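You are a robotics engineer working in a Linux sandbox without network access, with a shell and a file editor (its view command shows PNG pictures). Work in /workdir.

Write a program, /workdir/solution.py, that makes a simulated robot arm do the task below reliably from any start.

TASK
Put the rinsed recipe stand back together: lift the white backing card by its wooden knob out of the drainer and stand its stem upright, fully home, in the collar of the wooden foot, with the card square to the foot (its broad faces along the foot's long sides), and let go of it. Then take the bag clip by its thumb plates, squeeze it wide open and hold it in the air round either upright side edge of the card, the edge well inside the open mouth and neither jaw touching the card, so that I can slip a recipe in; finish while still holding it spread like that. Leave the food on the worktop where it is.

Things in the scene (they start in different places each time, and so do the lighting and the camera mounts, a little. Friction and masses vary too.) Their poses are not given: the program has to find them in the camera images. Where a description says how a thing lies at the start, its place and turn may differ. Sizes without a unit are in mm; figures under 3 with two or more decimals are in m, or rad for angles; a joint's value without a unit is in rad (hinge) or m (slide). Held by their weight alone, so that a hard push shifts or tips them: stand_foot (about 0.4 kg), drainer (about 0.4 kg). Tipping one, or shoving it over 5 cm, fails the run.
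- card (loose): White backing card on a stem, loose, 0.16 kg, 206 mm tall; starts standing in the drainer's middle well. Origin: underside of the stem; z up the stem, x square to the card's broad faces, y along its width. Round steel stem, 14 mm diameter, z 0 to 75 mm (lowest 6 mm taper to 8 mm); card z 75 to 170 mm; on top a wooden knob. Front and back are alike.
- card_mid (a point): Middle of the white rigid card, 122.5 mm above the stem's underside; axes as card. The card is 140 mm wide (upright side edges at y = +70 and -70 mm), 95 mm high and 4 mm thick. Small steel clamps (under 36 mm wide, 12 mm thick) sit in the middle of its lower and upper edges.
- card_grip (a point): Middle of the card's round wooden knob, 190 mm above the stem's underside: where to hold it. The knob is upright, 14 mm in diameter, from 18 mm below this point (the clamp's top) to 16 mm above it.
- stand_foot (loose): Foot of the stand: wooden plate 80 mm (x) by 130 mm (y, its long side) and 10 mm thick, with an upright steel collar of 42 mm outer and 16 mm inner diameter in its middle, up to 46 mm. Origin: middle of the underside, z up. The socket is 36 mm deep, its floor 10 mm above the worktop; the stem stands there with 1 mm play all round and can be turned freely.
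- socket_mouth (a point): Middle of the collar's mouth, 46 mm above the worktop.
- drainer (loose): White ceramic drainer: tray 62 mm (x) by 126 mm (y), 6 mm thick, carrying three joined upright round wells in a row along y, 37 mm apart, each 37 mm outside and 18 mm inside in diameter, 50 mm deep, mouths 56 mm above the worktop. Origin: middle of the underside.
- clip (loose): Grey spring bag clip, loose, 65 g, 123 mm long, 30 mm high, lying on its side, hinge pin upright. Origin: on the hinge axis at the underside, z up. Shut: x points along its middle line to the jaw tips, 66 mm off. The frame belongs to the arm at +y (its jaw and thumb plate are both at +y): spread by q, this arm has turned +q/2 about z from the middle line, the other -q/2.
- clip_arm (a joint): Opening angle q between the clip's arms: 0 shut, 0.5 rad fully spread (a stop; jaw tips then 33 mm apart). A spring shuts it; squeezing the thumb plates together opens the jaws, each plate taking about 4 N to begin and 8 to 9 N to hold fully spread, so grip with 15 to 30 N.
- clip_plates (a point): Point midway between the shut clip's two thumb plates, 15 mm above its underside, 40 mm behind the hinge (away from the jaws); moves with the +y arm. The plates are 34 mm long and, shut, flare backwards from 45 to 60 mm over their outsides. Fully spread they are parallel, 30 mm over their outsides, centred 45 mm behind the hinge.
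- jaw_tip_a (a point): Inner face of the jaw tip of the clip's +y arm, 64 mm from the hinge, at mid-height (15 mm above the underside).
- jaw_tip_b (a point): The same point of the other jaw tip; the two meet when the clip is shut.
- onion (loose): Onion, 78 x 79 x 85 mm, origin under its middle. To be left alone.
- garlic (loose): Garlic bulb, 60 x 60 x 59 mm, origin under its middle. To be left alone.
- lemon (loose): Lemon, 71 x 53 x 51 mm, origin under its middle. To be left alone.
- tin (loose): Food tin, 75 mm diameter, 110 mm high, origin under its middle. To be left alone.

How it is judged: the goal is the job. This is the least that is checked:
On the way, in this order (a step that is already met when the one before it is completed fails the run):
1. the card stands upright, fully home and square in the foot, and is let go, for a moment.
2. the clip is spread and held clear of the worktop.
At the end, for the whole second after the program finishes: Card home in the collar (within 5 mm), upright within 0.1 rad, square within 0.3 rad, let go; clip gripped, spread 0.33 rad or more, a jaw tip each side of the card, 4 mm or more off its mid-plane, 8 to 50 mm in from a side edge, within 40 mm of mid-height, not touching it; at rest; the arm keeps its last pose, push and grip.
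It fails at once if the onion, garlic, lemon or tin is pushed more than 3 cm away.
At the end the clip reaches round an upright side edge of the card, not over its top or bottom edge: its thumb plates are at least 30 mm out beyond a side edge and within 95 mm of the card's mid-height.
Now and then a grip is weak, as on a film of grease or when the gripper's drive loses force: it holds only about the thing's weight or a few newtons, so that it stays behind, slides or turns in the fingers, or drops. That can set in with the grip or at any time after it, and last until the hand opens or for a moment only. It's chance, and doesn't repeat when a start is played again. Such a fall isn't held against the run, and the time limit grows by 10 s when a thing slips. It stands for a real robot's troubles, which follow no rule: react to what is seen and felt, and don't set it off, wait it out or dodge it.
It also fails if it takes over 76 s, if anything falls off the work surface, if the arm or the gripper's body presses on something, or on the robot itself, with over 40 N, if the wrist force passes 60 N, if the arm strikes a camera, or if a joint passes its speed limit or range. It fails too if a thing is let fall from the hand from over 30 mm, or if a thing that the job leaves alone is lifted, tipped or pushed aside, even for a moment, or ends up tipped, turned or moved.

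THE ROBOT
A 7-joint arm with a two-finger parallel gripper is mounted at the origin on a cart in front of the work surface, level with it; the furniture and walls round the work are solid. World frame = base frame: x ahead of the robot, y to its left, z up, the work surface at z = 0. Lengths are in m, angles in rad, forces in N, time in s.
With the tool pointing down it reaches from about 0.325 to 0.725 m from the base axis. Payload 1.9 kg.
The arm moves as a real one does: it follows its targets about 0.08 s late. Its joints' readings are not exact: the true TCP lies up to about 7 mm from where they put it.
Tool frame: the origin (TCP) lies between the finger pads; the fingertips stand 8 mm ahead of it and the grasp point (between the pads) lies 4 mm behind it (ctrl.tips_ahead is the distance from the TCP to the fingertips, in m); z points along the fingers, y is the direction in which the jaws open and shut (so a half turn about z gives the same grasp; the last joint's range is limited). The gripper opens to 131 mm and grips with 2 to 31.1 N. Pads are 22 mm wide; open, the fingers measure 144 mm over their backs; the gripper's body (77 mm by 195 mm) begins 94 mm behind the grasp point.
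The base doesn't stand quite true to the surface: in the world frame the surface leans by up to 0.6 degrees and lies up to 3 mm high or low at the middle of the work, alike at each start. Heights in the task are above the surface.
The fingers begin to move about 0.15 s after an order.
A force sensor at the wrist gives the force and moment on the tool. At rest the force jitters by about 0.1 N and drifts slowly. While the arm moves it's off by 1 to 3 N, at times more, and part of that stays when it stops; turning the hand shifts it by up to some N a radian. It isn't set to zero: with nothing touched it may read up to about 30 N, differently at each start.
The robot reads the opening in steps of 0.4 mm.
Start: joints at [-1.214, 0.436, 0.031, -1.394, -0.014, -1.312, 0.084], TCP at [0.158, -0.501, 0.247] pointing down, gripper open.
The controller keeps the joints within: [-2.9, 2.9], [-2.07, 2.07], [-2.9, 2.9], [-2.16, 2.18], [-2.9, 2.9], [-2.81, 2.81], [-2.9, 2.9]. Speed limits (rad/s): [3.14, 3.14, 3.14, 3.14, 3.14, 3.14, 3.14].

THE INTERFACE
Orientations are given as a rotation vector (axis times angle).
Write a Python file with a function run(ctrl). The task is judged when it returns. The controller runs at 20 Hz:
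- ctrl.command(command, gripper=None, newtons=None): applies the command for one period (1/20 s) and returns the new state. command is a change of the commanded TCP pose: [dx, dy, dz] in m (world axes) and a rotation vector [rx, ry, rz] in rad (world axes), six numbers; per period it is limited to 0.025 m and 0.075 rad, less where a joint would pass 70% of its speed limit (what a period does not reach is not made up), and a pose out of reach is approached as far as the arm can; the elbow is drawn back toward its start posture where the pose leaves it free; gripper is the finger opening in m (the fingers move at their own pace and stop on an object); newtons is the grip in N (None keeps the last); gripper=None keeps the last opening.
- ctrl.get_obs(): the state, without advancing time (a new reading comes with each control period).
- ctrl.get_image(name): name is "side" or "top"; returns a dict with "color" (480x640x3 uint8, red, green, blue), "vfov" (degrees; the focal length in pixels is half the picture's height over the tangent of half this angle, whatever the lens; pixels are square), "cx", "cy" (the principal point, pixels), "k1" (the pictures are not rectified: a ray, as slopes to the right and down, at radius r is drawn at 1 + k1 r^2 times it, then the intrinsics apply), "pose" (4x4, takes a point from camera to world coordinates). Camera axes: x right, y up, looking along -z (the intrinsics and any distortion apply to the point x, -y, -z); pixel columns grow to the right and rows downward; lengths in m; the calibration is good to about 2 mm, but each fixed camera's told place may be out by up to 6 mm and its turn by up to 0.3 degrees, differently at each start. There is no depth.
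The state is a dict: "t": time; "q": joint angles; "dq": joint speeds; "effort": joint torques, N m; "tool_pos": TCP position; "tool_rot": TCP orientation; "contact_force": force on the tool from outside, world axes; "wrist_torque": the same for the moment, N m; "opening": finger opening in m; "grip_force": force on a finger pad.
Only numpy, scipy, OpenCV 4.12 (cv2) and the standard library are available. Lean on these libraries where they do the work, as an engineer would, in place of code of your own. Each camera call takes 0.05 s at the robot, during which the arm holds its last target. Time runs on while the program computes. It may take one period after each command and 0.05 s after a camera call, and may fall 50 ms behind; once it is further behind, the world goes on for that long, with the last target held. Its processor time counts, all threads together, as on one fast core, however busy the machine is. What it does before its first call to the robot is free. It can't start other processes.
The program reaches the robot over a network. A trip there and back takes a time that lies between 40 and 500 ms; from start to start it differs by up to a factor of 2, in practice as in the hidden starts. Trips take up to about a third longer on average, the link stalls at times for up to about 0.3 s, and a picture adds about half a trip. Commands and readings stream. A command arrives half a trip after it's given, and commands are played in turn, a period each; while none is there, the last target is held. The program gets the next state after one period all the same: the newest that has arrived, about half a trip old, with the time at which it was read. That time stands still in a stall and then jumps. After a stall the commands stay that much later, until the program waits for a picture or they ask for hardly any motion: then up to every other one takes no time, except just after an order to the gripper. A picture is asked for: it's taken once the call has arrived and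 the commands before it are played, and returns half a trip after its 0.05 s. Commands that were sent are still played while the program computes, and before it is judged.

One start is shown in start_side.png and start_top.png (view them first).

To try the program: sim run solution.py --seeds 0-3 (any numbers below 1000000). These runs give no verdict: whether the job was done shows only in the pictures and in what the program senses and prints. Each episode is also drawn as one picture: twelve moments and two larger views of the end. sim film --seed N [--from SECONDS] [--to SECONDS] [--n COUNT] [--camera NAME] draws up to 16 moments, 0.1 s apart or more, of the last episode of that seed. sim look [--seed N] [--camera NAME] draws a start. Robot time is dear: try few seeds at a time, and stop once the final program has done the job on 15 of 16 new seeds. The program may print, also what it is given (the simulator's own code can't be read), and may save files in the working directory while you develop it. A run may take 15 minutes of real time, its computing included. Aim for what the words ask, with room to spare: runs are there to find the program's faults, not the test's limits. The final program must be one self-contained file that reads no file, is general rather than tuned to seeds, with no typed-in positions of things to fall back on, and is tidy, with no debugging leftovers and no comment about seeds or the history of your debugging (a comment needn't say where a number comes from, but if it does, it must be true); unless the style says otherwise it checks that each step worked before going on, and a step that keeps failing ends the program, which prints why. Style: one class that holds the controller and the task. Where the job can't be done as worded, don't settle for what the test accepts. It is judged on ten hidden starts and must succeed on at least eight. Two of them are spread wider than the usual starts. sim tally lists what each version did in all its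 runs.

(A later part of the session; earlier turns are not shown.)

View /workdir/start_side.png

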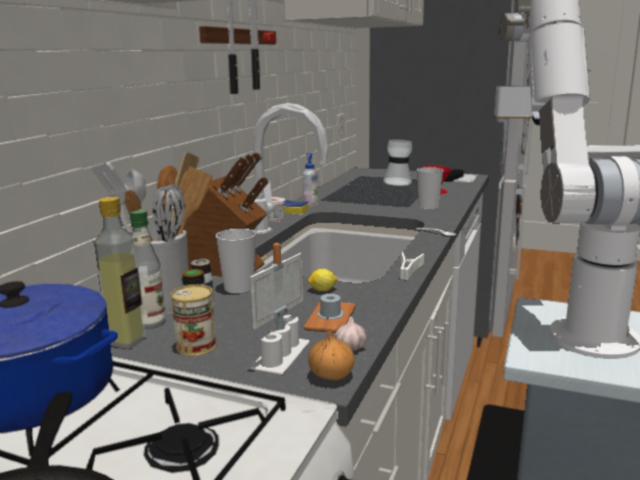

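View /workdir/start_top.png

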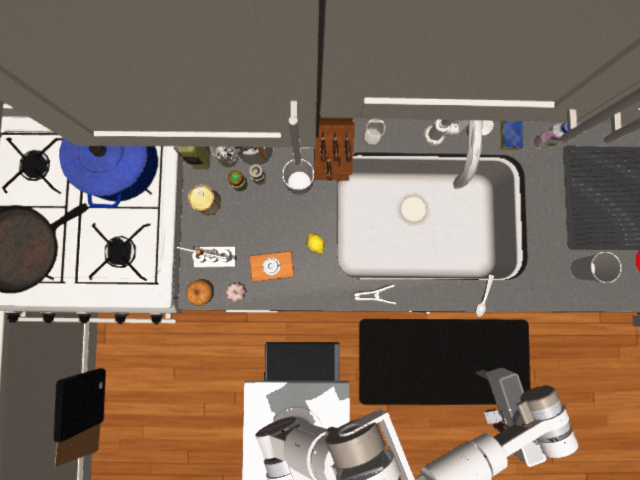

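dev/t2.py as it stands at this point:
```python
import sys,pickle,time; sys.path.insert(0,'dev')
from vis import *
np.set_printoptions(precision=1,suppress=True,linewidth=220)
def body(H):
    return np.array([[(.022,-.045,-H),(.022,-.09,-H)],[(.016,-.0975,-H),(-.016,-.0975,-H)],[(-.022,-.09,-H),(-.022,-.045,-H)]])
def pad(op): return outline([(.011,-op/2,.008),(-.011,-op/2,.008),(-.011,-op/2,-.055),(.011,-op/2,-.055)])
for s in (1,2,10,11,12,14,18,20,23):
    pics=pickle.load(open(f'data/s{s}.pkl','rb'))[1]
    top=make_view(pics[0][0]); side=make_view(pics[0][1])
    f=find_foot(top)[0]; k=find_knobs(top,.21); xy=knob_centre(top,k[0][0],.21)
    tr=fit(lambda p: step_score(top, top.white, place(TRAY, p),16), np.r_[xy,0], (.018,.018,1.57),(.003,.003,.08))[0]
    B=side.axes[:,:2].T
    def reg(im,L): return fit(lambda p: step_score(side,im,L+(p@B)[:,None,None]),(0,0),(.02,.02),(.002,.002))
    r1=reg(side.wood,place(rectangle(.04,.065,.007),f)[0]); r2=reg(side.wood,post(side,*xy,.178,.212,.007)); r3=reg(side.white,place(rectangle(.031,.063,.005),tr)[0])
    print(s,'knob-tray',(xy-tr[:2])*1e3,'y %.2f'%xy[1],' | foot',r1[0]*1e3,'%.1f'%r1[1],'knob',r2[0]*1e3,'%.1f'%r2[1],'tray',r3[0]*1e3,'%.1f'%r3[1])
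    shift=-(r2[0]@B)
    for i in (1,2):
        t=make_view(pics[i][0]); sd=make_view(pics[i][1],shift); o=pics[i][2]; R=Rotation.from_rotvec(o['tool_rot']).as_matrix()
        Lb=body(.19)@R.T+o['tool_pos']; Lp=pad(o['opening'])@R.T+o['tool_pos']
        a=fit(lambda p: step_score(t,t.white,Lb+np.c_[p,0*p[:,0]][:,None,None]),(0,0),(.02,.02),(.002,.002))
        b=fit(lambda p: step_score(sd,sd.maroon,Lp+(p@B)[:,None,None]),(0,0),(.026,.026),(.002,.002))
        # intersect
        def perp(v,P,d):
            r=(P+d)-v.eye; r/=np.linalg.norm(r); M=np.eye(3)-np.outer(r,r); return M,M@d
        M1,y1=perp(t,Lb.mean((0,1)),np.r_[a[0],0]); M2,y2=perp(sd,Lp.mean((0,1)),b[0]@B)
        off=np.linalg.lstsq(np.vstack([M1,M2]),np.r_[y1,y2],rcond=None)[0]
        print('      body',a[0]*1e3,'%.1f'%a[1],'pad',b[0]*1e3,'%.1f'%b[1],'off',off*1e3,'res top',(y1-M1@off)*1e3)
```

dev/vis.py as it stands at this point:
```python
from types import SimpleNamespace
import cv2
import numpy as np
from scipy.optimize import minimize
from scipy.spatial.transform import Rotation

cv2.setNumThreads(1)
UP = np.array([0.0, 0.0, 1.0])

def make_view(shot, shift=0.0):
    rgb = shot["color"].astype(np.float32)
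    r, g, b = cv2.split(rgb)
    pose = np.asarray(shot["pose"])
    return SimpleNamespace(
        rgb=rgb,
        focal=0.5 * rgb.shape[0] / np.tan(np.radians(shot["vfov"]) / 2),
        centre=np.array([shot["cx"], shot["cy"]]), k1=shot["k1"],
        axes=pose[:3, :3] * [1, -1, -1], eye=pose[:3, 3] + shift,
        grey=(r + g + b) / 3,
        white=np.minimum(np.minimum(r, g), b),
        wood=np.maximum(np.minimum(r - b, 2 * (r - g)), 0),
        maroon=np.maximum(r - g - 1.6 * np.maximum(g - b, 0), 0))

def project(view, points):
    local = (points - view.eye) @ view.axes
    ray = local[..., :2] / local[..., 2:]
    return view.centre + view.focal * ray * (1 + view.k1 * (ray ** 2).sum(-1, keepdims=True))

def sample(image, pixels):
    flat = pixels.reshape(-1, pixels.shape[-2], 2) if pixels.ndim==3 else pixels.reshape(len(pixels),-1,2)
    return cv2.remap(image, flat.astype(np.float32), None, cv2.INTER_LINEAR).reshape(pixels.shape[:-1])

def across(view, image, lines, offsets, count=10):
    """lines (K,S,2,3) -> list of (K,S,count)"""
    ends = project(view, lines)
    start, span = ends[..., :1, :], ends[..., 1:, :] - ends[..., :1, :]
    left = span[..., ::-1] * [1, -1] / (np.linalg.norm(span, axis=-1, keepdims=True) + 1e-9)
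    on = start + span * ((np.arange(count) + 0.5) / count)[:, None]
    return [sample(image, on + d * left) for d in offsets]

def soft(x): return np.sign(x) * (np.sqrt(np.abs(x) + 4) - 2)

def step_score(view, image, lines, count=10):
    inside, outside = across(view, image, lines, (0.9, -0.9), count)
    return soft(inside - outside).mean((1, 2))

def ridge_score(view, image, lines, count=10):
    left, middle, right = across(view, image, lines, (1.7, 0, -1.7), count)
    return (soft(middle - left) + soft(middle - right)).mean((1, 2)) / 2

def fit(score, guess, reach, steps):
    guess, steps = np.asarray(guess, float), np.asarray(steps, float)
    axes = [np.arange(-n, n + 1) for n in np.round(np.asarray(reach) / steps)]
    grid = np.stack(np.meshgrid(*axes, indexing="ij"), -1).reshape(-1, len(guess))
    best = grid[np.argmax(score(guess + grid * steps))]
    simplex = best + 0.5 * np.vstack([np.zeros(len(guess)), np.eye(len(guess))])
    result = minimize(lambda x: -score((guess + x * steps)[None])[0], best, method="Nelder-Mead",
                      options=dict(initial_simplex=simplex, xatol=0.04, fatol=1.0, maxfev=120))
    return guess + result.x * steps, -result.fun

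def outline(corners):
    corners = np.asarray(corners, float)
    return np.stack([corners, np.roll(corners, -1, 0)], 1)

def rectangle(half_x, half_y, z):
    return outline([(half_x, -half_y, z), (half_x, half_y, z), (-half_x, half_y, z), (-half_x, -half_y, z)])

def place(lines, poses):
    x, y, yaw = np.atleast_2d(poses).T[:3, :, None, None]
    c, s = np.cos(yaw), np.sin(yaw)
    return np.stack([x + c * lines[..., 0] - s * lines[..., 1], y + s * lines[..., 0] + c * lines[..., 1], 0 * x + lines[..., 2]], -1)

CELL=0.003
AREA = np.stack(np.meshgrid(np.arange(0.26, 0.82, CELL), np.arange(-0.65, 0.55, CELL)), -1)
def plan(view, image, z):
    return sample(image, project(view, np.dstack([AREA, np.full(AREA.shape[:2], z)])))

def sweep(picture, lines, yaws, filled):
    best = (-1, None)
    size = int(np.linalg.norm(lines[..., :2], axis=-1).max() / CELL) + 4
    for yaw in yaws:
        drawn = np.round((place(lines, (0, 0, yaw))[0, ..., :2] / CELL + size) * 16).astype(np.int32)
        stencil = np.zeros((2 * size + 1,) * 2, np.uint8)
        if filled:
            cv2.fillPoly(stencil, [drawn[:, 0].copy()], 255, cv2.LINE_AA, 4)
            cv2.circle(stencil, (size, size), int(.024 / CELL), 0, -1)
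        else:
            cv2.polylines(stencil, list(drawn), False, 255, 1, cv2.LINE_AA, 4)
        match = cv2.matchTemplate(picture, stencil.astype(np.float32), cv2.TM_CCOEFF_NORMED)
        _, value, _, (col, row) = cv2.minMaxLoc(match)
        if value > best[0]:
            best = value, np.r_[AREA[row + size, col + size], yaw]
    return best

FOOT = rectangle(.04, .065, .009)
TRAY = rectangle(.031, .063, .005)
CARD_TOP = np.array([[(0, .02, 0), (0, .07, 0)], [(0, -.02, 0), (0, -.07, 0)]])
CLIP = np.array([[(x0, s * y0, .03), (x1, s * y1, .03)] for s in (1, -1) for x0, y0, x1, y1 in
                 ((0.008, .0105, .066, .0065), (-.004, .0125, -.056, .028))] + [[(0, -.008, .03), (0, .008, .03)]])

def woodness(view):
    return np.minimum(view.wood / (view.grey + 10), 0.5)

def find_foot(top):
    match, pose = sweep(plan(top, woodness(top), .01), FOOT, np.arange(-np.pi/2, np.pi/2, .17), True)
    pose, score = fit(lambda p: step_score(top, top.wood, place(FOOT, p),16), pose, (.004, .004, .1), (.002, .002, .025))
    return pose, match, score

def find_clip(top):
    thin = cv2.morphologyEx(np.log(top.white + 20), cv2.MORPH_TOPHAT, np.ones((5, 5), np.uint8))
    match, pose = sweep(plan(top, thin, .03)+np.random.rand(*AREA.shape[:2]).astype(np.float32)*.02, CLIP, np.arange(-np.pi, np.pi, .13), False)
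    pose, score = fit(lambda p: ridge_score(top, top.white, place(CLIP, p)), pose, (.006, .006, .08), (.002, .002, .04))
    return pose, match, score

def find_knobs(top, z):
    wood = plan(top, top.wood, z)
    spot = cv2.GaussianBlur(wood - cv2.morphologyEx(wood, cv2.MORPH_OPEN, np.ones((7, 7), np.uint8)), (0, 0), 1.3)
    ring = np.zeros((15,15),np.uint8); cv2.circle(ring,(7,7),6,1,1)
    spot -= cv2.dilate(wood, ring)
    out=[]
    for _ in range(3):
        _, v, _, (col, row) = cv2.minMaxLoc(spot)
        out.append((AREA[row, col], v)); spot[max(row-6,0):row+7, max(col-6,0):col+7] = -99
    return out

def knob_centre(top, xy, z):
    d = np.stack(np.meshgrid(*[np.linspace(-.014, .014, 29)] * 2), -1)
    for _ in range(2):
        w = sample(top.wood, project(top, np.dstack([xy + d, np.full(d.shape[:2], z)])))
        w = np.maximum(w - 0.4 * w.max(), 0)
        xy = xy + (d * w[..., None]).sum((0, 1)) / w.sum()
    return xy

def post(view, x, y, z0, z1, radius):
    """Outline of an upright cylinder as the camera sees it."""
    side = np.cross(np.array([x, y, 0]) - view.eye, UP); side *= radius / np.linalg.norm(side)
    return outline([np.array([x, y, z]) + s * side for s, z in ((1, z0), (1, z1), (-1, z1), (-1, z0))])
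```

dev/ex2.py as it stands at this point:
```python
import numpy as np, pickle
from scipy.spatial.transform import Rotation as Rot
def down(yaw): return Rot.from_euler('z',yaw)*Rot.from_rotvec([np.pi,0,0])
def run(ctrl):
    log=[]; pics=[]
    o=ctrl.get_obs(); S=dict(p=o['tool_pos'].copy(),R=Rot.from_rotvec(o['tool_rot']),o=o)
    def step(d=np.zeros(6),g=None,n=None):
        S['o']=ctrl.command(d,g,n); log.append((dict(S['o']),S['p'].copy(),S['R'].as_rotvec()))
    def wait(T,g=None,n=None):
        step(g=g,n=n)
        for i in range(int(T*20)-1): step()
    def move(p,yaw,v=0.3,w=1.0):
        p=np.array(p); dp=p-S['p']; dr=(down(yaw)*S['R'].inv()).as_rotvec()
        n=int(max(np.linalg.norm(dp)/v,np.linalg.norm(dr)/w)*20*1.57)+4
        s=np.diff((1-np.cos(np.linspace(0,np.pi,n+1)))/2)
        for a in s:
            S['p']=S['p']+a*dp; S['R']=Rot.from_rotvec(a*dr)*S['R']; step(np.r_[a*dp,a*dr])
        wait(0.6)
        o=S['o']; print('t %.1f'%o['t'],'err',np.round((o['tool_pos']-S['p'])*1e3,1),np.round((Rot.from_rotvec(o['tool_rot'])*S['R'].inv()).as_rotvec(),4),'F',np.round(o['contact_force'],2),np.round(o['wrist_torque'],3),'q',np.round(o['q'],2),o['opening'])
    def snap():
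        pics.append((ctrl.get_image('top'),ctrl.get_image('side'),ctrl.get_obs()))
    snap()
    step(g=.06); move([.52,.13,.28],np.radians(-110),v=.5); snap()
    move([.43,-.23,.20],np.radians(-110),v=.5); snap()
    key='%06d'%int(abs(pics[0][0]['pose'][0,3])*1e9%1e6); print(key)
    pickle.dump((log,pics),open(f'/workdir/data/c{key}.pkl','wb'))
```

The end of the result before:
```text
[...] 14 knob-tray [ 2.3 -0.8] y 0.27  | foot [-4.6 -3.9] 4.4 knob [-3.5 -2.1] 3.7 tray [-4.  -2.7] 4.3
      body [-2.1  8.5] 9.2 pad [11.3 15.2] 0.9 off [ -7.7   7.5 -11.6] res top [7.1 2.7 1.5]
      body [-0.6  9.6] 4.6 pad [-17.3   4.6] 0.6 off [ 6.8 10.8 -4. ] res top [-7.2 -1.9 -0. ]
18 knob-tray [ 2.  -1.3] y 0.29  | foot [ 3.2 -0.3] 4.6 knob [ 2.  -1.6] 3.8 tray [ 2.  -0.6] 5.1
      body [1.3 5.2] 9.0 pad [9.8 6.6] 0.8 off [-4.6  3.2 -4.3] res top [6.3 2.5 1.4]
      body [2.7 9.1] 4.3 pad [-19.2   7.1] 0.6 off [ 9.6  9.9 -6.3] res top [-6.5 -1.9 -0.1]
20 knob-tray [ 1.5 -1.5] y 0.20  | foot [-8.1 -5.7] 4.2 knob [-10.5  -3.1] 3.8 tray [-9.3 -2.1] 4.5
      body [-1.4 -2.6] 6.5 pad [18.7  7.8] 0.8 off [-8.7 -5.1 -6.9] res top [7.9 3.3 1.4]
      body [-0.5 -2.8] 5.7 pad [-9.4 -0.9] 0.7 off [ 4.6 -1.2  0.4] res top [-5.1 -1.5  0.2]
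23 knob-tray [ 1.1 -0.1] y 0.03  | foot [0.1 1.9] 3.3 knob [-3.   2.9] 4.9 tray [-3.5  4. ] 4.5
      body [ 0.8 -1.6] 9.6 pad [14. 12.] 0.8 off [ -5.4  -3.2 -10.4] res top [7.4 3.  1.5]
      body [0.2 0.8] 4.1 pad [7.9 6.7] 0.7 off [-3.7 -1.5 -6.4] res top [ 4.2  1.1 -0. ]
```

```bash
cd /workdir; sed -i 's/(.011,-op\/2,-.055)\])$/(.011,-op\/2,-.055)][::-1])/' dev/t2.py; python3 dev/t2.py
```

```text
1 knob-tray [ 1.2 -1.7] y 0.22  | foot [ 1.5 -6.2] 3.2 knob [ 0.8 -4.4] 4.1 tray [ 2.6 -5.3] 3.9
      body [-3.9  7.4] 8.8 pad [-1.   7.9] 2.5 off [-2.9  8.5 -6.3] res top [-0.2 -0.1 -0. ]
      body [-3.1 10.5] 5.3 pad [-1.8  7.6] 2.4 off [-2.   9.8 -5.6] res top [-0.9 -0.3  0. ]
2 knob-tray [ 1. -1.] y 0.08  | foot [-1.7  3.8] 4.5 knob [-2.   4.6] 5.0 tray [-1.9  5.3] 5.1
      body [4.6 3. ] 9.2 pad [-5.5  4.5] 2.8 off [ 4.9  3.6 -4.1] res top [0.3 0.1 0.1]
      body [4.4 4.3] 3.7 pad [-7.7  6.2] 2.7 off [ 5.7  3.5 -6. ] res top [-1.  -0.3  0. ]
10 knob-tray [ 2.1 -0.9] y 0.05  | foot [-0.5  2. ] 3.6 knob [-2.9  2.9] 3.3 tray [-3.   4.7] 4.5
      body [0.3 2.6] 8.3 pad [-3.   4.5] 1.8 off [ 1.2  3.5 -4.3] res top [-0.3 -0.1 -0.1]
      body [0.3 5.8] 4.5 pad [-4.   5.5] 1.9 off [ 1.4  5.2 -4.9] res top [-0.9 -0.2  0. ]
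11 knob-tray [ 1.7 -0.2] y 0.01  | foot [-17.5  -6.9] 3.3 knob [-16.8  -6.2] 4.2 tray [-17.   -4.1] 4.1
      body [-7.   0.8] 10.0 pad [6.8 5.9] 2.0 off [-7.1  1.2 -5. ] res top [0.9 0.4 0.2]
      body [-6.3  2.9] 3.7 pad [3.4 6.3] 2.2 off [-5.3  2.1 -5.5] res top [-0.8 -0.2  0. ]
12 knob-tray [ 1.2 -1.7] y 0.23  | foot [-0.6 -1.1] 1.1 knob [-1.1 -5.6] 3.3 tray [ 0.2 -3. ] 4.1
      body [-0.6  4.8] 8.5 pad [-4.9  8.7] 2.3 off [ 1.4  6.5 -8. ] res top [-0.8 -0.3 -0.2]
      body [-0.7  7.7] 5.6 pad [-6.2  7.6] 2.2 off [ 1.8  7.1 -6.7] res top [-2.1 -0.6  0. ]
14 knob-tray [ 2.3 -0.8] y 0.27  | foot [-4.6 -3.9] 4.4 knob [-3.5 -2.1] 3.7 tray [-4.  -2.7] 4.3
      body [-2.1  8.5] 9.2 pad [-2.8  7. ] 2.3 off [-1.3  9.5 -5.5] res top [0. 0. 0.]
      body [-0.6  9.6] 4.6 pad [-5.4  6.7] 2.1 off [ 1.1  9.  -5.5] res top [-1.4 -0.4 -0. ]
18 knob-tray [ 2.  -1.3] y 0.29  | foot [ 3.2 -0.3] 4.6 knob [ 2.  -1.6] 3.8 tray [ 2.  -0.6] 5.1
      body [1.3 5.2] 9.0 pad [-5.4  7.8] 2.3 off [ 2.7  6.6 -6.9] res top [-0.3 -0.1 -0.1]
      body [2.7 9.1] 4.3 pad [-6.7  9.2] 2.1 off [ 3.8  7.9 -8.1] res top [-0.6 -0.2 -0. ]
20 knob-tray [ 1.5 -1.5] y 0.20  | foot [-8.1 -5.7] 4.2 knob [-10.5  -3.1] 3.8 tray [-9.3 -2.1] 4.5
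      body [-1.4 -2.6] 6.5 pad [4.  3.1] 2.4 off [-2.  -2.6 -3.4] res top [0.9 0.4 0.2]
      body [-0.5 -2.8] 5.7 pad [2.3 2. ] 2.5 off [-0.9 -3.5 -2.7] res top [ 0.5  0.1 -0. ]
23 knob-tray [ 1.1 -0.1] y 0.03  | foot [0.1 1.9] 3.3 knob [-3.   2.9] 4.9 tray [-3.5  4. ] 4.5
      body [ 0.8 -1.6] 9.6 pad [-0.6  2.9] 2.2 off [ 1.2 -1.1 -3.2] res top [0.1 0.  0. ]
      body [0.2 0.8] 4.1 pad [-3.4  3.4] 2.2 off [ 1.7  0.5 -3.7] res top [-1.4 -0.4  0. ]
```

```bash
cd /workdir; cat > solution.py <<'E'
"""Stand the backing card in its foot, then hold the spread bag clip round the card's edge.

Everything is placed in a scene frame: the top camera's idea of the world, with the worktop at
z = 0. The side camera and the hand are both registered to that frame from pictures.
"""
from collections import deque
from types import SimpleNamespace

import cv2
import numpy as np
from scipy.optimize import minimize
from scipy.spatial.transform import Rotation

cv2.setNumThreads(1)

PERIOD = 0.05
UP = np.array([0.0, 0.0, 1.0])

# Card heights count from the stem's underside, the others from the worktop.
KNOB_BOTTOM, KNOB_TOP, KNOB_RADIUS = 0.172, 0.206, 0.007
CARD_MID, CARD_TOP, CARD_HALF_WIDTH = 0.1225, 0.170, 0.070
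WELL_FLOOR, WELL_MOUTH, WELL_PITCH = 0.006, 0.056, 0.037
SOCKET_FLOOR, SOCKET_MOUTH = 0.010, 0.046
CLIP_HEIGHT, PLATES_BEHIND_HINGE = 0.030, 0.040
JAW_REACH = 0.107           # from the pads' middle to the spread clip's jaw tips

KNOB_HOLD = 0.176           # fingertips above the stem's underside
CLIP_HOLD = 0.006           # fingertips above the clip's underside
BITE = 0.029                # jaw tips in from the card's edge
CARD_NEWTONS, CLIP_NEWTONS = 15.0, 26.0
TRAVEL_Z = 0.26             # fingertip height that clears the standing card
PARK = np.array([0.27, -0.40, TRAVEL_Z])    # the arm hides nothing from the cameras here
ATTEMPTS = 4

CELL = 0.003
REACH = np.stack(np.meshgrid(np.arange(0.26, 0.82, CELL), np.arange(-0.65, 0.55, CELL)), -1)


def outline(corners):
    """Closed polygon as an array of lines."""
    corners = np.asarray(corners, float)
    return np.stack([corners, np.roll(corners, -1, 0)], 1)


def rectangle(half_x, half_y, z):
    return outline([(half_x, -half_y, z), (half_x, half_y, z), (-half_x, half_y, z), (-half_x, -half_y, z)])


def mirrored(lines, z):
    """Lines (x0, y0, x1, y1) at height z, with their mirror images in the x axis."""
    return np.array([[(x0, s * y0, z), (x1, s * y1, z)] for s in (1, -1) for x0, y0, x1, y1 in lines])


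# What the cameras see of each thing, in its own frame. Outlines run anticlockwise as seen.
FOOT_OUTLINE = rectangle(0.040, 0.065, 0.009)
TRAY_OUTLINE = rectangle(0.031, 0.063, 0.005)
CARD_RIDGE = mirrored([(0, 0.020, 0, CARD_HALF_WIDTH)], CARD_TOP)
CLIP_RIDGES = mirrored([(0.008, 0.0105, 0.066, 0.0065), (-0.004, 0.0125, -0.056, 0.028),
                        (0, 0, 0, 0.008)], CLIP_HEIGHT)
# In the frame of the fingertips: one end of the gripper body's top, and that side's pad.
BODY_END = np.array([[(0.022, -0.045, -0.198), (0.022, -0.090, -0.198)],
                     [(0.016, -0.0975, -0.198), (-0.016, -0.0975, -0.198)],
                     [(-0.022, -0.090, -0.198), (-0.022, -0.045, -0.198)]])
PAD_OUTLINE = outline([(0.011, 0, -0.063), (-0.011, 0, -0.063), (-0.011, 0, 0), (0.011, 0, 0)])


def wrap(angle, turn=2 * np.pi):
    return (angle + turn / 2) % turn - turn / 2


def heading(yaw):
    return np.array([np.cos(yaw), np.sin(yaw), 0.0])


def pointing_down(yaw, pitch=0.0):
    """Hand orientation with its x axis at yaw; pitch turns it about the closing direction."""
    return Rotation.from_euler("ZYX", [yaw, pitch, np.pi])


def place(lines, poses):
    """Copies of the lines at each planar pose (x, y, yaw)."""
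    x, y, yaw = np.atleast_2d(poses).T[:, :, None, None]
    c, s = np.cos(yaw), np.sin(yaw)
    return np.stack([x + c * lines[..., 0] - s * lines[..., 1],
                     y + s * lines[..., 0] + c * lines[..., 1], 0 * x + lines[..., 2]], -1)


def make_view(shot, shift):
    """Camera model, and the picture as one channel per material."""
    r, g, b = cv2.split(shot["color"].astype(np.float32))
    pose = np.asarray(shot["pose"])
    return SimpleNamespace(
        focal=0.5 * len(r) / np.tan(np.radians(shot["vfov"]) / 2),
        centre=np.array([shot["cx"], shot["cy"]]), k1=shot["k1"],
        axes=pose[:3, :3] * [1, -1, -1], eye=pose[:3, 3] + shift,
        grey=(r + g + b) / 3,
        white=np.minimum(np.minimum(r, g), b),
        wood=np.maximum(np.minimum(r - b, 2 * (r - g)), 0),
        maroon=np.maximum(r - g - 1.6 * np.maximum(g - b, 0), 0))


def project(view, points):
    local = (points - view.eye) @ view.axes
    ray = local[..., :2] / local[..., 2:]
    return view.centre + view.focal * ray * (1 + view.k1 * (ray ** 2).sum(-1, keepdims=True))


def sample(image, pixels):
    grid = pixels.reshape(len(pixels), -1, 2).astype(np.float32)
    return cv2.remap(image, grid, None, cv2.INTER_LINEAR).reshape(pixels.shape[:-1])


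def plan(view, image, z, grid=REACH):
    """The image resampled on a horizontal plane."""
    return sample(image, project(view, np.dstack([grid, np.full(grid.shape[:2], z)])))


def across(view, image, lines, offsets, count=14):
    """Image values along each set of lines, at the given pixel offsets to their left."""
    ends = project(view, lines)
    start, span = ends[..., :1, :], ends[..., 1:, :] - ends[..., :1, :]
    left = span[..., ::-1] * [1, -1] / (np.linalg.norm(span, axis=-1, keepdims=True) + 1e-9)
    along = start + span * ((np.arange(count) + 0.5) / count)[:, None]
    return [sample(image, along + offset * left) for offset in offsets]


def contrast(difference):
    """Mean contrast per set of lines, compressed so that no single strong edge dominates."""
    return (np.sign(difference) * (np.sqrt(np.abs(difference) + 4) - 2)).mean((1, 2))


def edge_score(view, image, lines):
    inside, outside = across(view, image, lines, (0.9, -0.9))
    return contrast(inside - outside)


def ridge_score(view, lines):
    left, middle, right = across(view, view.white, lines, (1.7, 0, -1.7))
    return (contrast(middle - left) + contrast(middle - right)) / 2


def fit(score, guess, reach, steps):
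    """Maximise a vectorised score: a grid round the guess, then a local polish."""
    guess, steps = np.asarray(guess, float), np.asarray(steps, float)
    axes = [np.arange(-n, n + 1) for n in np.round(np.asarray(reach) / steps)]
    grid = np.stack(np.meshgrid(*axes, indexing="ij"), -1).reshape(-1, len(guess))
    best = grid[np.argmax(score(guess + grid * steps))]
    simplex = best + 0.5 * np.vstack([np.zeros(len(guess)), np.eye(len(guess))])
    result = minimize(lambda x: -score((guess + x * steps)[None])[0], best, method="Nelder-Mead",
                      options=dict(initial_simplex=simplex, xatol=0.04, fatol=1.0, maxfev=120))
    return guess + result.x * steps, -result.fun


def sweep(picture, lines, yaws, filled=False):
    """Best planar pose of a drawn shape in a plan of the reach, and its correlation."""
    half = int(np.linalg.norm(lines[..., :2], axis=-1).max() / CELL) + 4
    picture = picture + np.indices(picture.shape).sum(0).astype(np.float32) % 2 * 0.02
    best = None, -1.0
    for yaw in yaws:
        drawn = np.round((place(lines, (0, 0, yaw))[0, ..., :2] / CELL + half) * 16).astype(np.int32)
        stencil = np.zeros((2 * half + 1, 2 * half + 1), np.uint8)
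        if filled:
            cv2.fillPoly(stencil, [drawn[:, 0].copy()], 255, cv2.LINE_AA, 4)
        else:
            cv2.polylines(stencil, list(drawn), False, 255, 1, cv2.LINE_AA, 4)
        match = cv2.matchTemplate(picture, stencil.astype(np.float32), cv2.TM_CCOEFF_NORMED)
        _, value, _, (col, row) = cv2.minMaxLoc(match)
        if value > best[1]:
            best = np.r_[REACH[row + half, col + half], yaw], value
    return best


def knob_outline(view, middle):
    """Silhouette of the upright knob."""
    sideways = np.cross(middle - view.eye, UP)
    sideways *= KNOB_RADIUS / np.linalg.norm(sideways)
    half = UP * (KNOB_TOP - KNOB_BOTTOM) / 2
    return outline(middle + np.array([sideways - half, sideways + half, half - sideways, -half - sideways]))


def find_foot(top):
    wooden = np.minimum(top.wood / (top.grey + 10), 0.5)
    pose, match = sweep(plan(top, wooden, SOCKET_FLOOR), FOOT_OUTLINE, np.arange(-1.57, 1.57, 0.17), filled=True)
    pose, score = fit(lambda p: edge_score(top, top.wood, place(FOOT_OUTLINE, p)),
                      pose, (0.008, 0.008, 0.12), (0.002, 0.002, 0.03))
    print('foot', pose, match, score)
    return pose if score > 3.5 else None


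def find_clip(top):
    thin = cv2.morphologyEx(np.log(top.white + 20), cv2.MORPH_TOPHAT, np.ones((5, 5), np.uint8))
    pose, match = sweep(plan(top, thin, CLIP_HEIGHT), CLIP_RIDGES, np.arange(-np.pi, np.pi, 0.13))
    pose, score = fit(lambda p: ridge_score(top, place(CLIP_RIDGES, p)),
                      pose, (0.006, 0.006, 0.08), (0.002, 0.002, 0.04))
    print('clip', pose, match, score)
    return pose if match > 0.5 else None


def find_card_in_drainer(top):
    """The card's stem tip, knob and yaw, or None if it does not stand in a well."""
    z = WELL_FLOOR + KNOB_TOP - 0.003
    wood = plan(top, top.wood, z)
    ring = cv2.circle(np.zeros((15, 15), np.uint8), (7, 7), 6, 1)
    spots = cv2.GaussianBlur(wood, (0, 0), 1.3) - cv2.dilate(wood, ring)
    _, strength, _, (col, row) = cv2.minMaxLoc(spots)
    knob = REACH[row, col]
    window = np.stack(np.meshgrid(*[np.linspace(-0.014, 0.014, 29)] * 2), -1)
    for _ in range(2):
        weight = plan(top, top.wood, z, knob + window)
        weight = np.maximum(weight - 0.4 * weight.max(), 0) + 1e-6
        knob = np.average(knob + window, axis=(0, 1), weights=np.dstack([weight, weight]))
    tray, tray_score = fit(lambda p: edge_score(top, top.white, place(TRAY_OUTLINE, p)),
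                           np.r_[knob, 0], (0.021, 0.021, 1.57), (0.003, 0.003, 0.08))
    ridge, ridge_strength = fit(lambda p: ridge_score(top, place(CARD_RIDGE + WELL_FLOOR * UP, p)),
                                np.r_[knob, 0], (0.004, 0.004, 1.57), (0.002, 0.002, 0.025))
    print('card', knob, strength, tray, tray_score, ridge, ridge_strength)
    if strength < 15 or tray_score < 3.5 or ridge_strength < 2.5:
        return None
    return SimpleNamespace(tip=np.r_[tray[:2], WELL_FLOOR], yaw=ridge[2], tray=tray,
                           knob=np.r_[knob, WELL_FLOOR + (KNOB_BOTTOM + KNOB_TOP) / 2])


def find_card_in_foot(top, side, foot):
    """As find_card_in_drainer; the knob's height is measured with the side camera."""
    ridge, strength = fit(lambda p: ridge_score(top, place(CARD_RIDGE + SOCKET_FLOOR * UP, p)),
                          foot, (0.014, 0.014, 1.57), (0.002, 0.002, 0.04))
    knob = np.r_[ridge[:2], SOCKET_FLOOR + (KNOB_BOTTOM + KNOB_TOP) / 2]
    lines, plane = knob_outline(side, knob), side.axes[:, :2].T
    miss, score = fit(lambda p: edge_score(side, side.wood, lines + (p @ plane)[:, None, None]),
                      (0, 0), (0.01, 0.04), (0.002, 0.002))
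    print('in foot', ridge - foot, strength, miss, score)
    if strength < 3:
        return None
    return SimpleNamespace(tip=np.r_[foot[:2], SOCKET_FLOOR], yaw=ridge[2], knob=knob, rise=-miss[1])


class RecipeStand:
    """Holds the controller and carries out the task. Hand positions are of the fingertips."""

    def __init__(self, ctrl):
        self.ctrl = ctrl
        self.state = ctrl.get_obs()
        self.forces = deque([self.state["contact_force"]], maxlen=6)
        self.target = np.array(self.state["tool_pos"])
        self.rotation = Rotation.from_rotvec(self.state["tool_rot"])
        self.offset = np.zeros(3)       # scene position minus commanded position
        self.side_shift = np.zeros(3)   # correction to the side camera's told place
        self.foot = None

    # Motion

    @property
    def tips(self):
        return self.target + self.offset + self.rotation.apply(self.ctrl.tips_ahead * UP)

    def step(self, shift=np.zeros(3), turn=np.zeros(3), opening=None, newtons=None):
        self.state = self.ctrl.command(np.r_[shift, turn], opening, newtons)
        self.target = self.target + shift
        self.rotation = Rotation.from_rotvec(turn) * self.rotation
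        self.forces.append(self.state["contact_force"])

    def hold(self, seconds):
        for _ in range(round(seconds / PERIOD)):
            self.step()

    def settle(self):
        """Wait until the readings show the arm at rest on its target."""
        calm = 0
        for _ in range(40):
            self.step()
            there = np.linalg.norm(self.state["tool_pos"] - self.target) < 0.003
            calm = calm + 1 if there and np.abs(self.state["dq"]).max() < 0.04 else 0
            if calm == 3:
                return
        raise RuntimeError("the arm does not reach its target")

    def move(self, tips, rotation=None, speed=0.3, watch=lambda: True):
        """Smooth straight move. Stops and returns False as soon as watch() does."""
        rotation = self.rotation if rotation is None else rotation
        shift = tips - self.offset - rotation.apply(self.ctrl.tips_ahead * UP) - self.target
        turn = (rotation * self.rotation.inv()).as_rotvec()
        distance, angle = np.linalg.norm(shift), np.linalg.norm(turn)
        seconds = max(1.57 * distance / speed, 1.57 * angle / 1.3, np.sqrt(4 * distance), np.sqrt(0.8 * angle))
        for part in np.diff(-np.cos(np.linspace(0, np.pi, int(seconds / PERIOD) + 3)) / 2):
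            self.step(part * shift, part * turn)
            if not watch():
                return False
        return True

    def travel(self, xy, rotation):
        """Cross the worktop above everything on it."""
        if self.tips[2] < TRAVEL_Z - 0.03:
            self.move(np.r_[self.tips[:2], TRAVEL_Z - 0.02])
        self.move(np.r_[xy[:2], TRAVEL_Z], rotation, speed=0.4)

    def lower(self, z, speed=0.1, limit=8.0):
        """Straight down to z; False if the hand meets something on the way."""
        self.settle()
        base = np.mean(self.forces, 0)
        free = lambda: self.state["contact_force"][2] - base[2] < limit
        if not self.move(np.r_[self.tips[:2], z], speed=speed, watch=free):
            return False
        self.hold(0.3)
        return free()

    def set_fingers(self, opening, newtons=None):
        """Order an opening and wait until the fingers have stopped."""
        self.step(opening=opening, newtons=newtons)
        ordered = self.state["t"]
        readings = deque(maxlen=4)
        for _ in range(50):
            last = self.state["t"]
            self.step()
            if self.state["t"] > last:
                readings.append(self.state["opening"])
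            done = abs(self.state["opening"] - opening) < 0.002 or self.state["t"] - ordered > 0.7
            if done and len(readings) == 4 and np.ptp(readings) < 0.0005:
                return

    def holds_knob(self):
        return 0.010 < self.state["opening"] < 0.018

    def holds_clip_spread(self):
        return 0.026 < self.state["opening"] < 0.034

    # Looking

    def look(self):
        self.hold(0.2)
        top, side = self.ctrl.get_image("top"), self.ctrl.get_image("side")
        return make_view(top, 0.0), make_view(side, self.side_shift)

    def survey(self):
        """Find the foot and the card, and register the side camera to the top one."""
        top, side = self.look()
        self.foot, card = find_foot(top), find_card_in_drainer(top)
        if self.foot is None or card is None:
            raise RuntimeError("cannot see the foot, or the card in the drainer")
        plane = side.axes[:, :2].T
        marks = [(side.wood, knob_outline(side, card.knob)), (side.wood, place(FOOT_OUTLINE, self.foot)[0]),
                 (side.white, place(TRAY_OUTLINE, card.tray)[0])]
        miss, score = fit(lambda p: sum(edge_score(side, image, lines + (p @ plane)[:, None, None])
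                                        for image, lines in marks), (0, 0), (0.026, 0.026), (0.002, 0.002))
        self.side_shift = -miss @ plane
        print('side', miss, score)
        return card

    def calibrate_hand(self, xy):
        """Find where the hand really is from its body (top camera) and a pad (side camera)."""
        self.step(opening=0.06)
        for yaw in (-1.92, -2.2, -1.6):
            self.travel(xy, pointing_down(yaw))
            self.settle()
            top, side = self.look()
            body, pad = (self.tips + lines @ self.rotation.as_matrix().T for lines in
                         (BODY_END, PAD_OUTLINE - [0, self.state["opening"] / 2, 0]))
            level, plane = np.eye(3)[:2], side.axes[:, :2].T
            on_top, body_score = fit(lambda p: edge_score(top, top.white, body + (p @ level)[:, None, None]),
                                     (0, 0), (0.022, 0.022), (0.002, 0.002))
            on_side, pad_score = fit(lambda p: edge_score(side, side.maroon, pad + (p @ plane)[:, None, None]),
                                     (0, 0), (0.026, 0.026), (0.002, 0.002))
            rows, seen = [], []
            for view, lines, miss in ((top, body, on_top @ level), (side, pad, on_side @ plane)):
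                ray = lines.mean((0, 1)) - view.eye
                rows.append(np.eye(3) - np.outer(ray, ray) / (ray @ ray))
                seen.append(rows[-1] @ miss)
            error, residual = np.linalg.lstsq(np.vstack(rows), np.concatenate(seen), rcond=None)[:2]
            print('hand', error, np.sqrt(residual), body_score, pad_score)
            if body_score > 3 and pad_score > 1 and np.sqrt(residual[0]) < 0.004:
                self.offset = self.offset + error
                return
        raise RuntimeError("the cameras do not agree on where the hand is")

    # The card

    def grip_card(self, card):
        """Grip the knob with the pads parallel to the card, and bring the card upright."""
        yaw = wrap(card.yaw, np.pi) - np.pi / 2
        lean = (card.knob - card.tip) @ heading(yaw) / (card.knob - card.tip)[2]
        rotation = pointing_down(yaw, lean)
        grasp = card.tip - rotation.apply(KNOB_HOLD * UP)
        self.step(opening=0.06)
        self.move(np.r_[grasp[:2], card.tip[2] + KNOB_TOP + 0.015], rotation)
        if not self.lower(grasp[2]):
            return False
        self.set_fingers(0.0, CARD_NEWTONS)
        print('gripped', self.state['t'], self.state['opening'], self.state['grip_force'])
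        return self.holds_knob() and self.move(card.tip + (KNOB_HOLD + 0.003) * UP, pointing_down(yaw))

    def feel_down(self, mouth_z, base):
        """Lower the stem, giving way sideways, until it stops. Returns its depth below the mouth."""
        sag = self.state["tool_pos"][2] - self.target[2]
        depths = deque(maxlen=16)
        while self.holds_knob():
            force = self.state["contact_force"] - base
            lead = self.state["tool_pos"][2] - sag - self.target[2]
            ordered = mouth_z - self.tips[2]
            depths.append(ordered - lead)
            if len(depths) == depths.maxlen and depths[-1] - depths[0] < 0.0015 and force[2] > 1.2:
                return depths[-1]
            if ordered > SOCKET_MOUTH - SOCKET_FLOOR + 0.010:
                break
            careful = -0.004 < ordered < 0.007 or ordered > SOCKET_MOUTH - SOCKET_FLOOR - 0.005
            speed, most_lead = (0.010, 0.003) if careful else (0.030, 0.008)
            if force[2] > 6:
                speed = -0.003
            elif force[2] > 2.5 or lead > most_lead:
                speed = 0.0
            push = np.linalg.norm(force[:2])
            give = force[:2] / (push + 1e-9) * np.clip(0.002 * (push - 0.8), 0, 0.004)
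            self.step(np.r_[give, -speed] * PERIOD)
        return None

    def insert_stem(self):
        """Put the stem into the socket, trying round about if it lands on the collar."""
        mouth_z = SOCKET_MOUTH + KNOB_HOLD
        self.settle()
        self.hold(0.15)
        base = np.mean(self.forces, 0)
        tries = [np.zeros(3)] + [0.006 * heading(a) for a in np.radians([90, 270, 30, 210, 330, 150])]
        for aside in tries:
            self.move(np.r_[self.foot[:2], self.tips[2]] + aside)
            depth = self.feel_down(mouth_z, base)
            print('depth', self.state['t'], depth, self.tips[:2] - self.foot[:2], self.state['contact_force'] - base)
            if depth is None:
                return False
            if depth > 0.008:
                return True
            mouth_z -= min(depth, 0)
            self.move(np.r_[self.tips[:2], mouth_z + 0.005])
        raise RuntimeError("the stem does not find the socket")

    def stand_card(self, card):
        """One try at taking the card from where it stands to the foot."""
        if not self.grip_card(card):
            return
        carry_z = WELL_MOUTH + 0.030 + KNOB_HOLD
        square = pointing_down(wrap(self.foot[2], np.pi) - np.pi / 2)
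        (self.move(np.r_[self.tips[:2], carry_z], speed=0.15, watch=self.holds_knob)
         and self.move(np.r_[self.foot[:2], carry_z], square, speed=0.25, watch=self.holds_knob)
         and self.insert_stem())

    def assemble(self, card):
        for _ in range(ATTEMPTS):
            self.travel(card.knob, self.rotation)
            self.stand_card(card)
            self.set_fingers(0.06)
            self.travel(PARK, pointing_down(-np.pi / 2))
            top, side = self.look()
            foot, _ = fit(lambda p: edge_score(top, top.wood, place(FOOT_OUTLINE, p)),
                          self.foot, (0.02, 0.02, 0.2), (0.002, 0.002, 0.04))
            print('foot moved', foot - self.foot)
            self.foot = foot
            card = find_card_in_foot(top, side, self.foot)
            if card and abs(wrap(card.yaw - self.foot[2], np.pi)) < 0.12:
                return card, top
            card = card or find_card_in_drainer(top)
            if card is None:
                raise RuntimeError("the card has fallen")
        raise RuntimeError("the card will not stand in the foot")

    # The clip

    def take_clip(self, clip):
        rotation = pointing_down(wrap(clip[2] + np.pi + np.pi / 4) - np.pi / 4)
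        plates = np.r_[clip[:2], 0] - PLATES_BEHIND_HINGE * heading(clip[2])
        self.step(opening=0.085)
        self.move(plates + 0.12 * UP, rotation)
        self.move(plates + (CLIP_HEIGHT + 0.015) * UP)
        if not self.lower(CLIP_HOLD, speed=0.06):
            return False
        self.set_fingers(0.0, CLIP_NEWTONS)
        print('clip gripped', self.state['t'], self.state['opening'], self.state['grip_force'])
        return self.holds_clip_spread()

    def offer_clip(self, card):
        middle = card.tip + (card.knob - card.tip) * CARD_MID / (card.knob - card.tip)[2]
        yaw = wrap(card.yaw, np.pi) - np.pi / 2
        goal = middle + (CARD_HALF_WIDTH - BITE + JAW_REACH) * heading(yaw) + (CLIP_HOLD - CLIP_HEIGHT / 2) * UP
        self.move(np.r_[self.tips[:2], goal[2]], speed=0.2)
        self.look()
        self.move(goal + (BITE + 0.025) * heading(yaw), pointing_down(yaw), speed=0.25)
        self.settle()
        self.look()
        self.move(goal, speed=0.08)
        self.settle()
        self.look()
        return self.holds_clip_spread()

    def run(self):
        card = self.survey()
        self.calibrate_hand((card.tip[:2] + self.foot[:2]) / 2)
        card, top = self.assemble(card)
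        clip = find_clip(top)
        print(self.take_clip(clip), self.offer_clip(card), self.state['t'])


def run(ctrl):
    np.set_printoptions(precision=4, suppress=True)
    try:
        RecipeStand(ctrl).run()
    except RuntimeError as reason:
        print(f"Stopped: {reason}.")
E
cat > dev/rec_tail.py <<'E'

_run = run
def run(ctrl):
    import pickle
    log, pics = [], []
    class P:
        tips_ahead = ctrl.tips_ahead
        def get_obs(s): return ctrl.get_obs()
        def command(s, c, g=None, n=None):
            o = ctrl.command(c, g, n); log.append((dict(o), np.array(c), g)); return o
        def get_image(s, n):
            im = ctrl.get_image(n); pics.append((n, im, dict(ctrl.get_obs()))); return im
    try: _run(P())
    finally:
        key = '%06d' % int(abs(pics[0][1]['pose'][0, 3]) * 1e9 % 1e6); print('KEY', key)
        pickle.dump((log, pics), open(f'/workdir/data/c{key}.pkl', 'wb'))
E
cat > dev/go.sh <<'E'
#!/bin/bash
# usage: go.sh seeds [extra-file]
cd /workdir; cat solution.py $2 dev/rec_tail.py > dev/rec.py; sim run dev/rec.py --seeds $1 | tee last.log
python3 - <<'P'
import re,os
for blk in re.split(r'(?=^seed \d+: )',open('last.log').read(),flags=re.M):
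    m=re.match(r'seed (\d+): ',blk); k=re.search(r'KEY (\d+)',blk)
    if m and k: os.rename(f'data/c{k[1]}.pkl',f'data/r{m[1]}.pkl')
P
E
chmod +x dev/go.sh; dev/go.sh 0-1
```

```text
seed 0: ran (7.15 s, 0.09 s of it while the program computed)
  peaks (forces smoothed over 0.04 s; joint_speed as a share of its limit): {'wrist_N': 0.73, 'joint_speed': 0.43}
  printed:
    foot [ 0.5324  0.2503 -0.2939] 0.7032060027122498 8.353680610656738
    card [0.576  0.0545] 62.28135681152344 [0.5742 0.0551 0.105 ] 6.664643287658691 [0.5754 0.0562 0.479 ] 6.939821243286133
    side [0.0036 0.0084] 12.04269027709961
    Stopped: the arm does not reach its target.
    KEY 755352
seed 1: ran (33.37 s, 0.21 s of it while the program computed)
  peaks (forces smoothed over 0.04 s; joint_speed as a share of its limit): {'wrist_N': 7.15, 'joint_speed': 0.42}
  printed:
    foot [0.5904 0.0397 0.2667] 0.8176407814025879 8.454071998596191
    card [0.5589 0.2215] 69.9481201171875 [ 0.5575  0.223  -0.0975] 7.5033416748046875 [ 0.5594  0.2225 -0.2687] 6.012794494628906
    side [ 0.0014 -0.0049] 10.816417694091797
    hand [-0.0037  0.0086 -0.0069] [0.0002] 9.675779342651367 2.378673553466797
    gripped 9.2917 0.013396 14.901534005693975
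    depth 16.9417 0.036658127737586366 [-0.  0.] [-0.5287 -0.0396  8.978 ]
    foot moved [0. 0. 0.]
    in foot [-0.0017  0.001   0.0066] 8.5992431640625 [-0.0003  0.0024] 4.144894599914551
    clip [ 0.4168 -0.2313  1.3386] 0.6182912588119507 6.8662919998168945
    clip gripped 25.675 0.029944 25.159383416175842
    True True 31.6333
    KEY 493131
seed 0 drawn, picture: /workdir/pics/film_14_0.png
seed 1 drawn, picture: /workdir/pics/film_14_1.png
2 run
```

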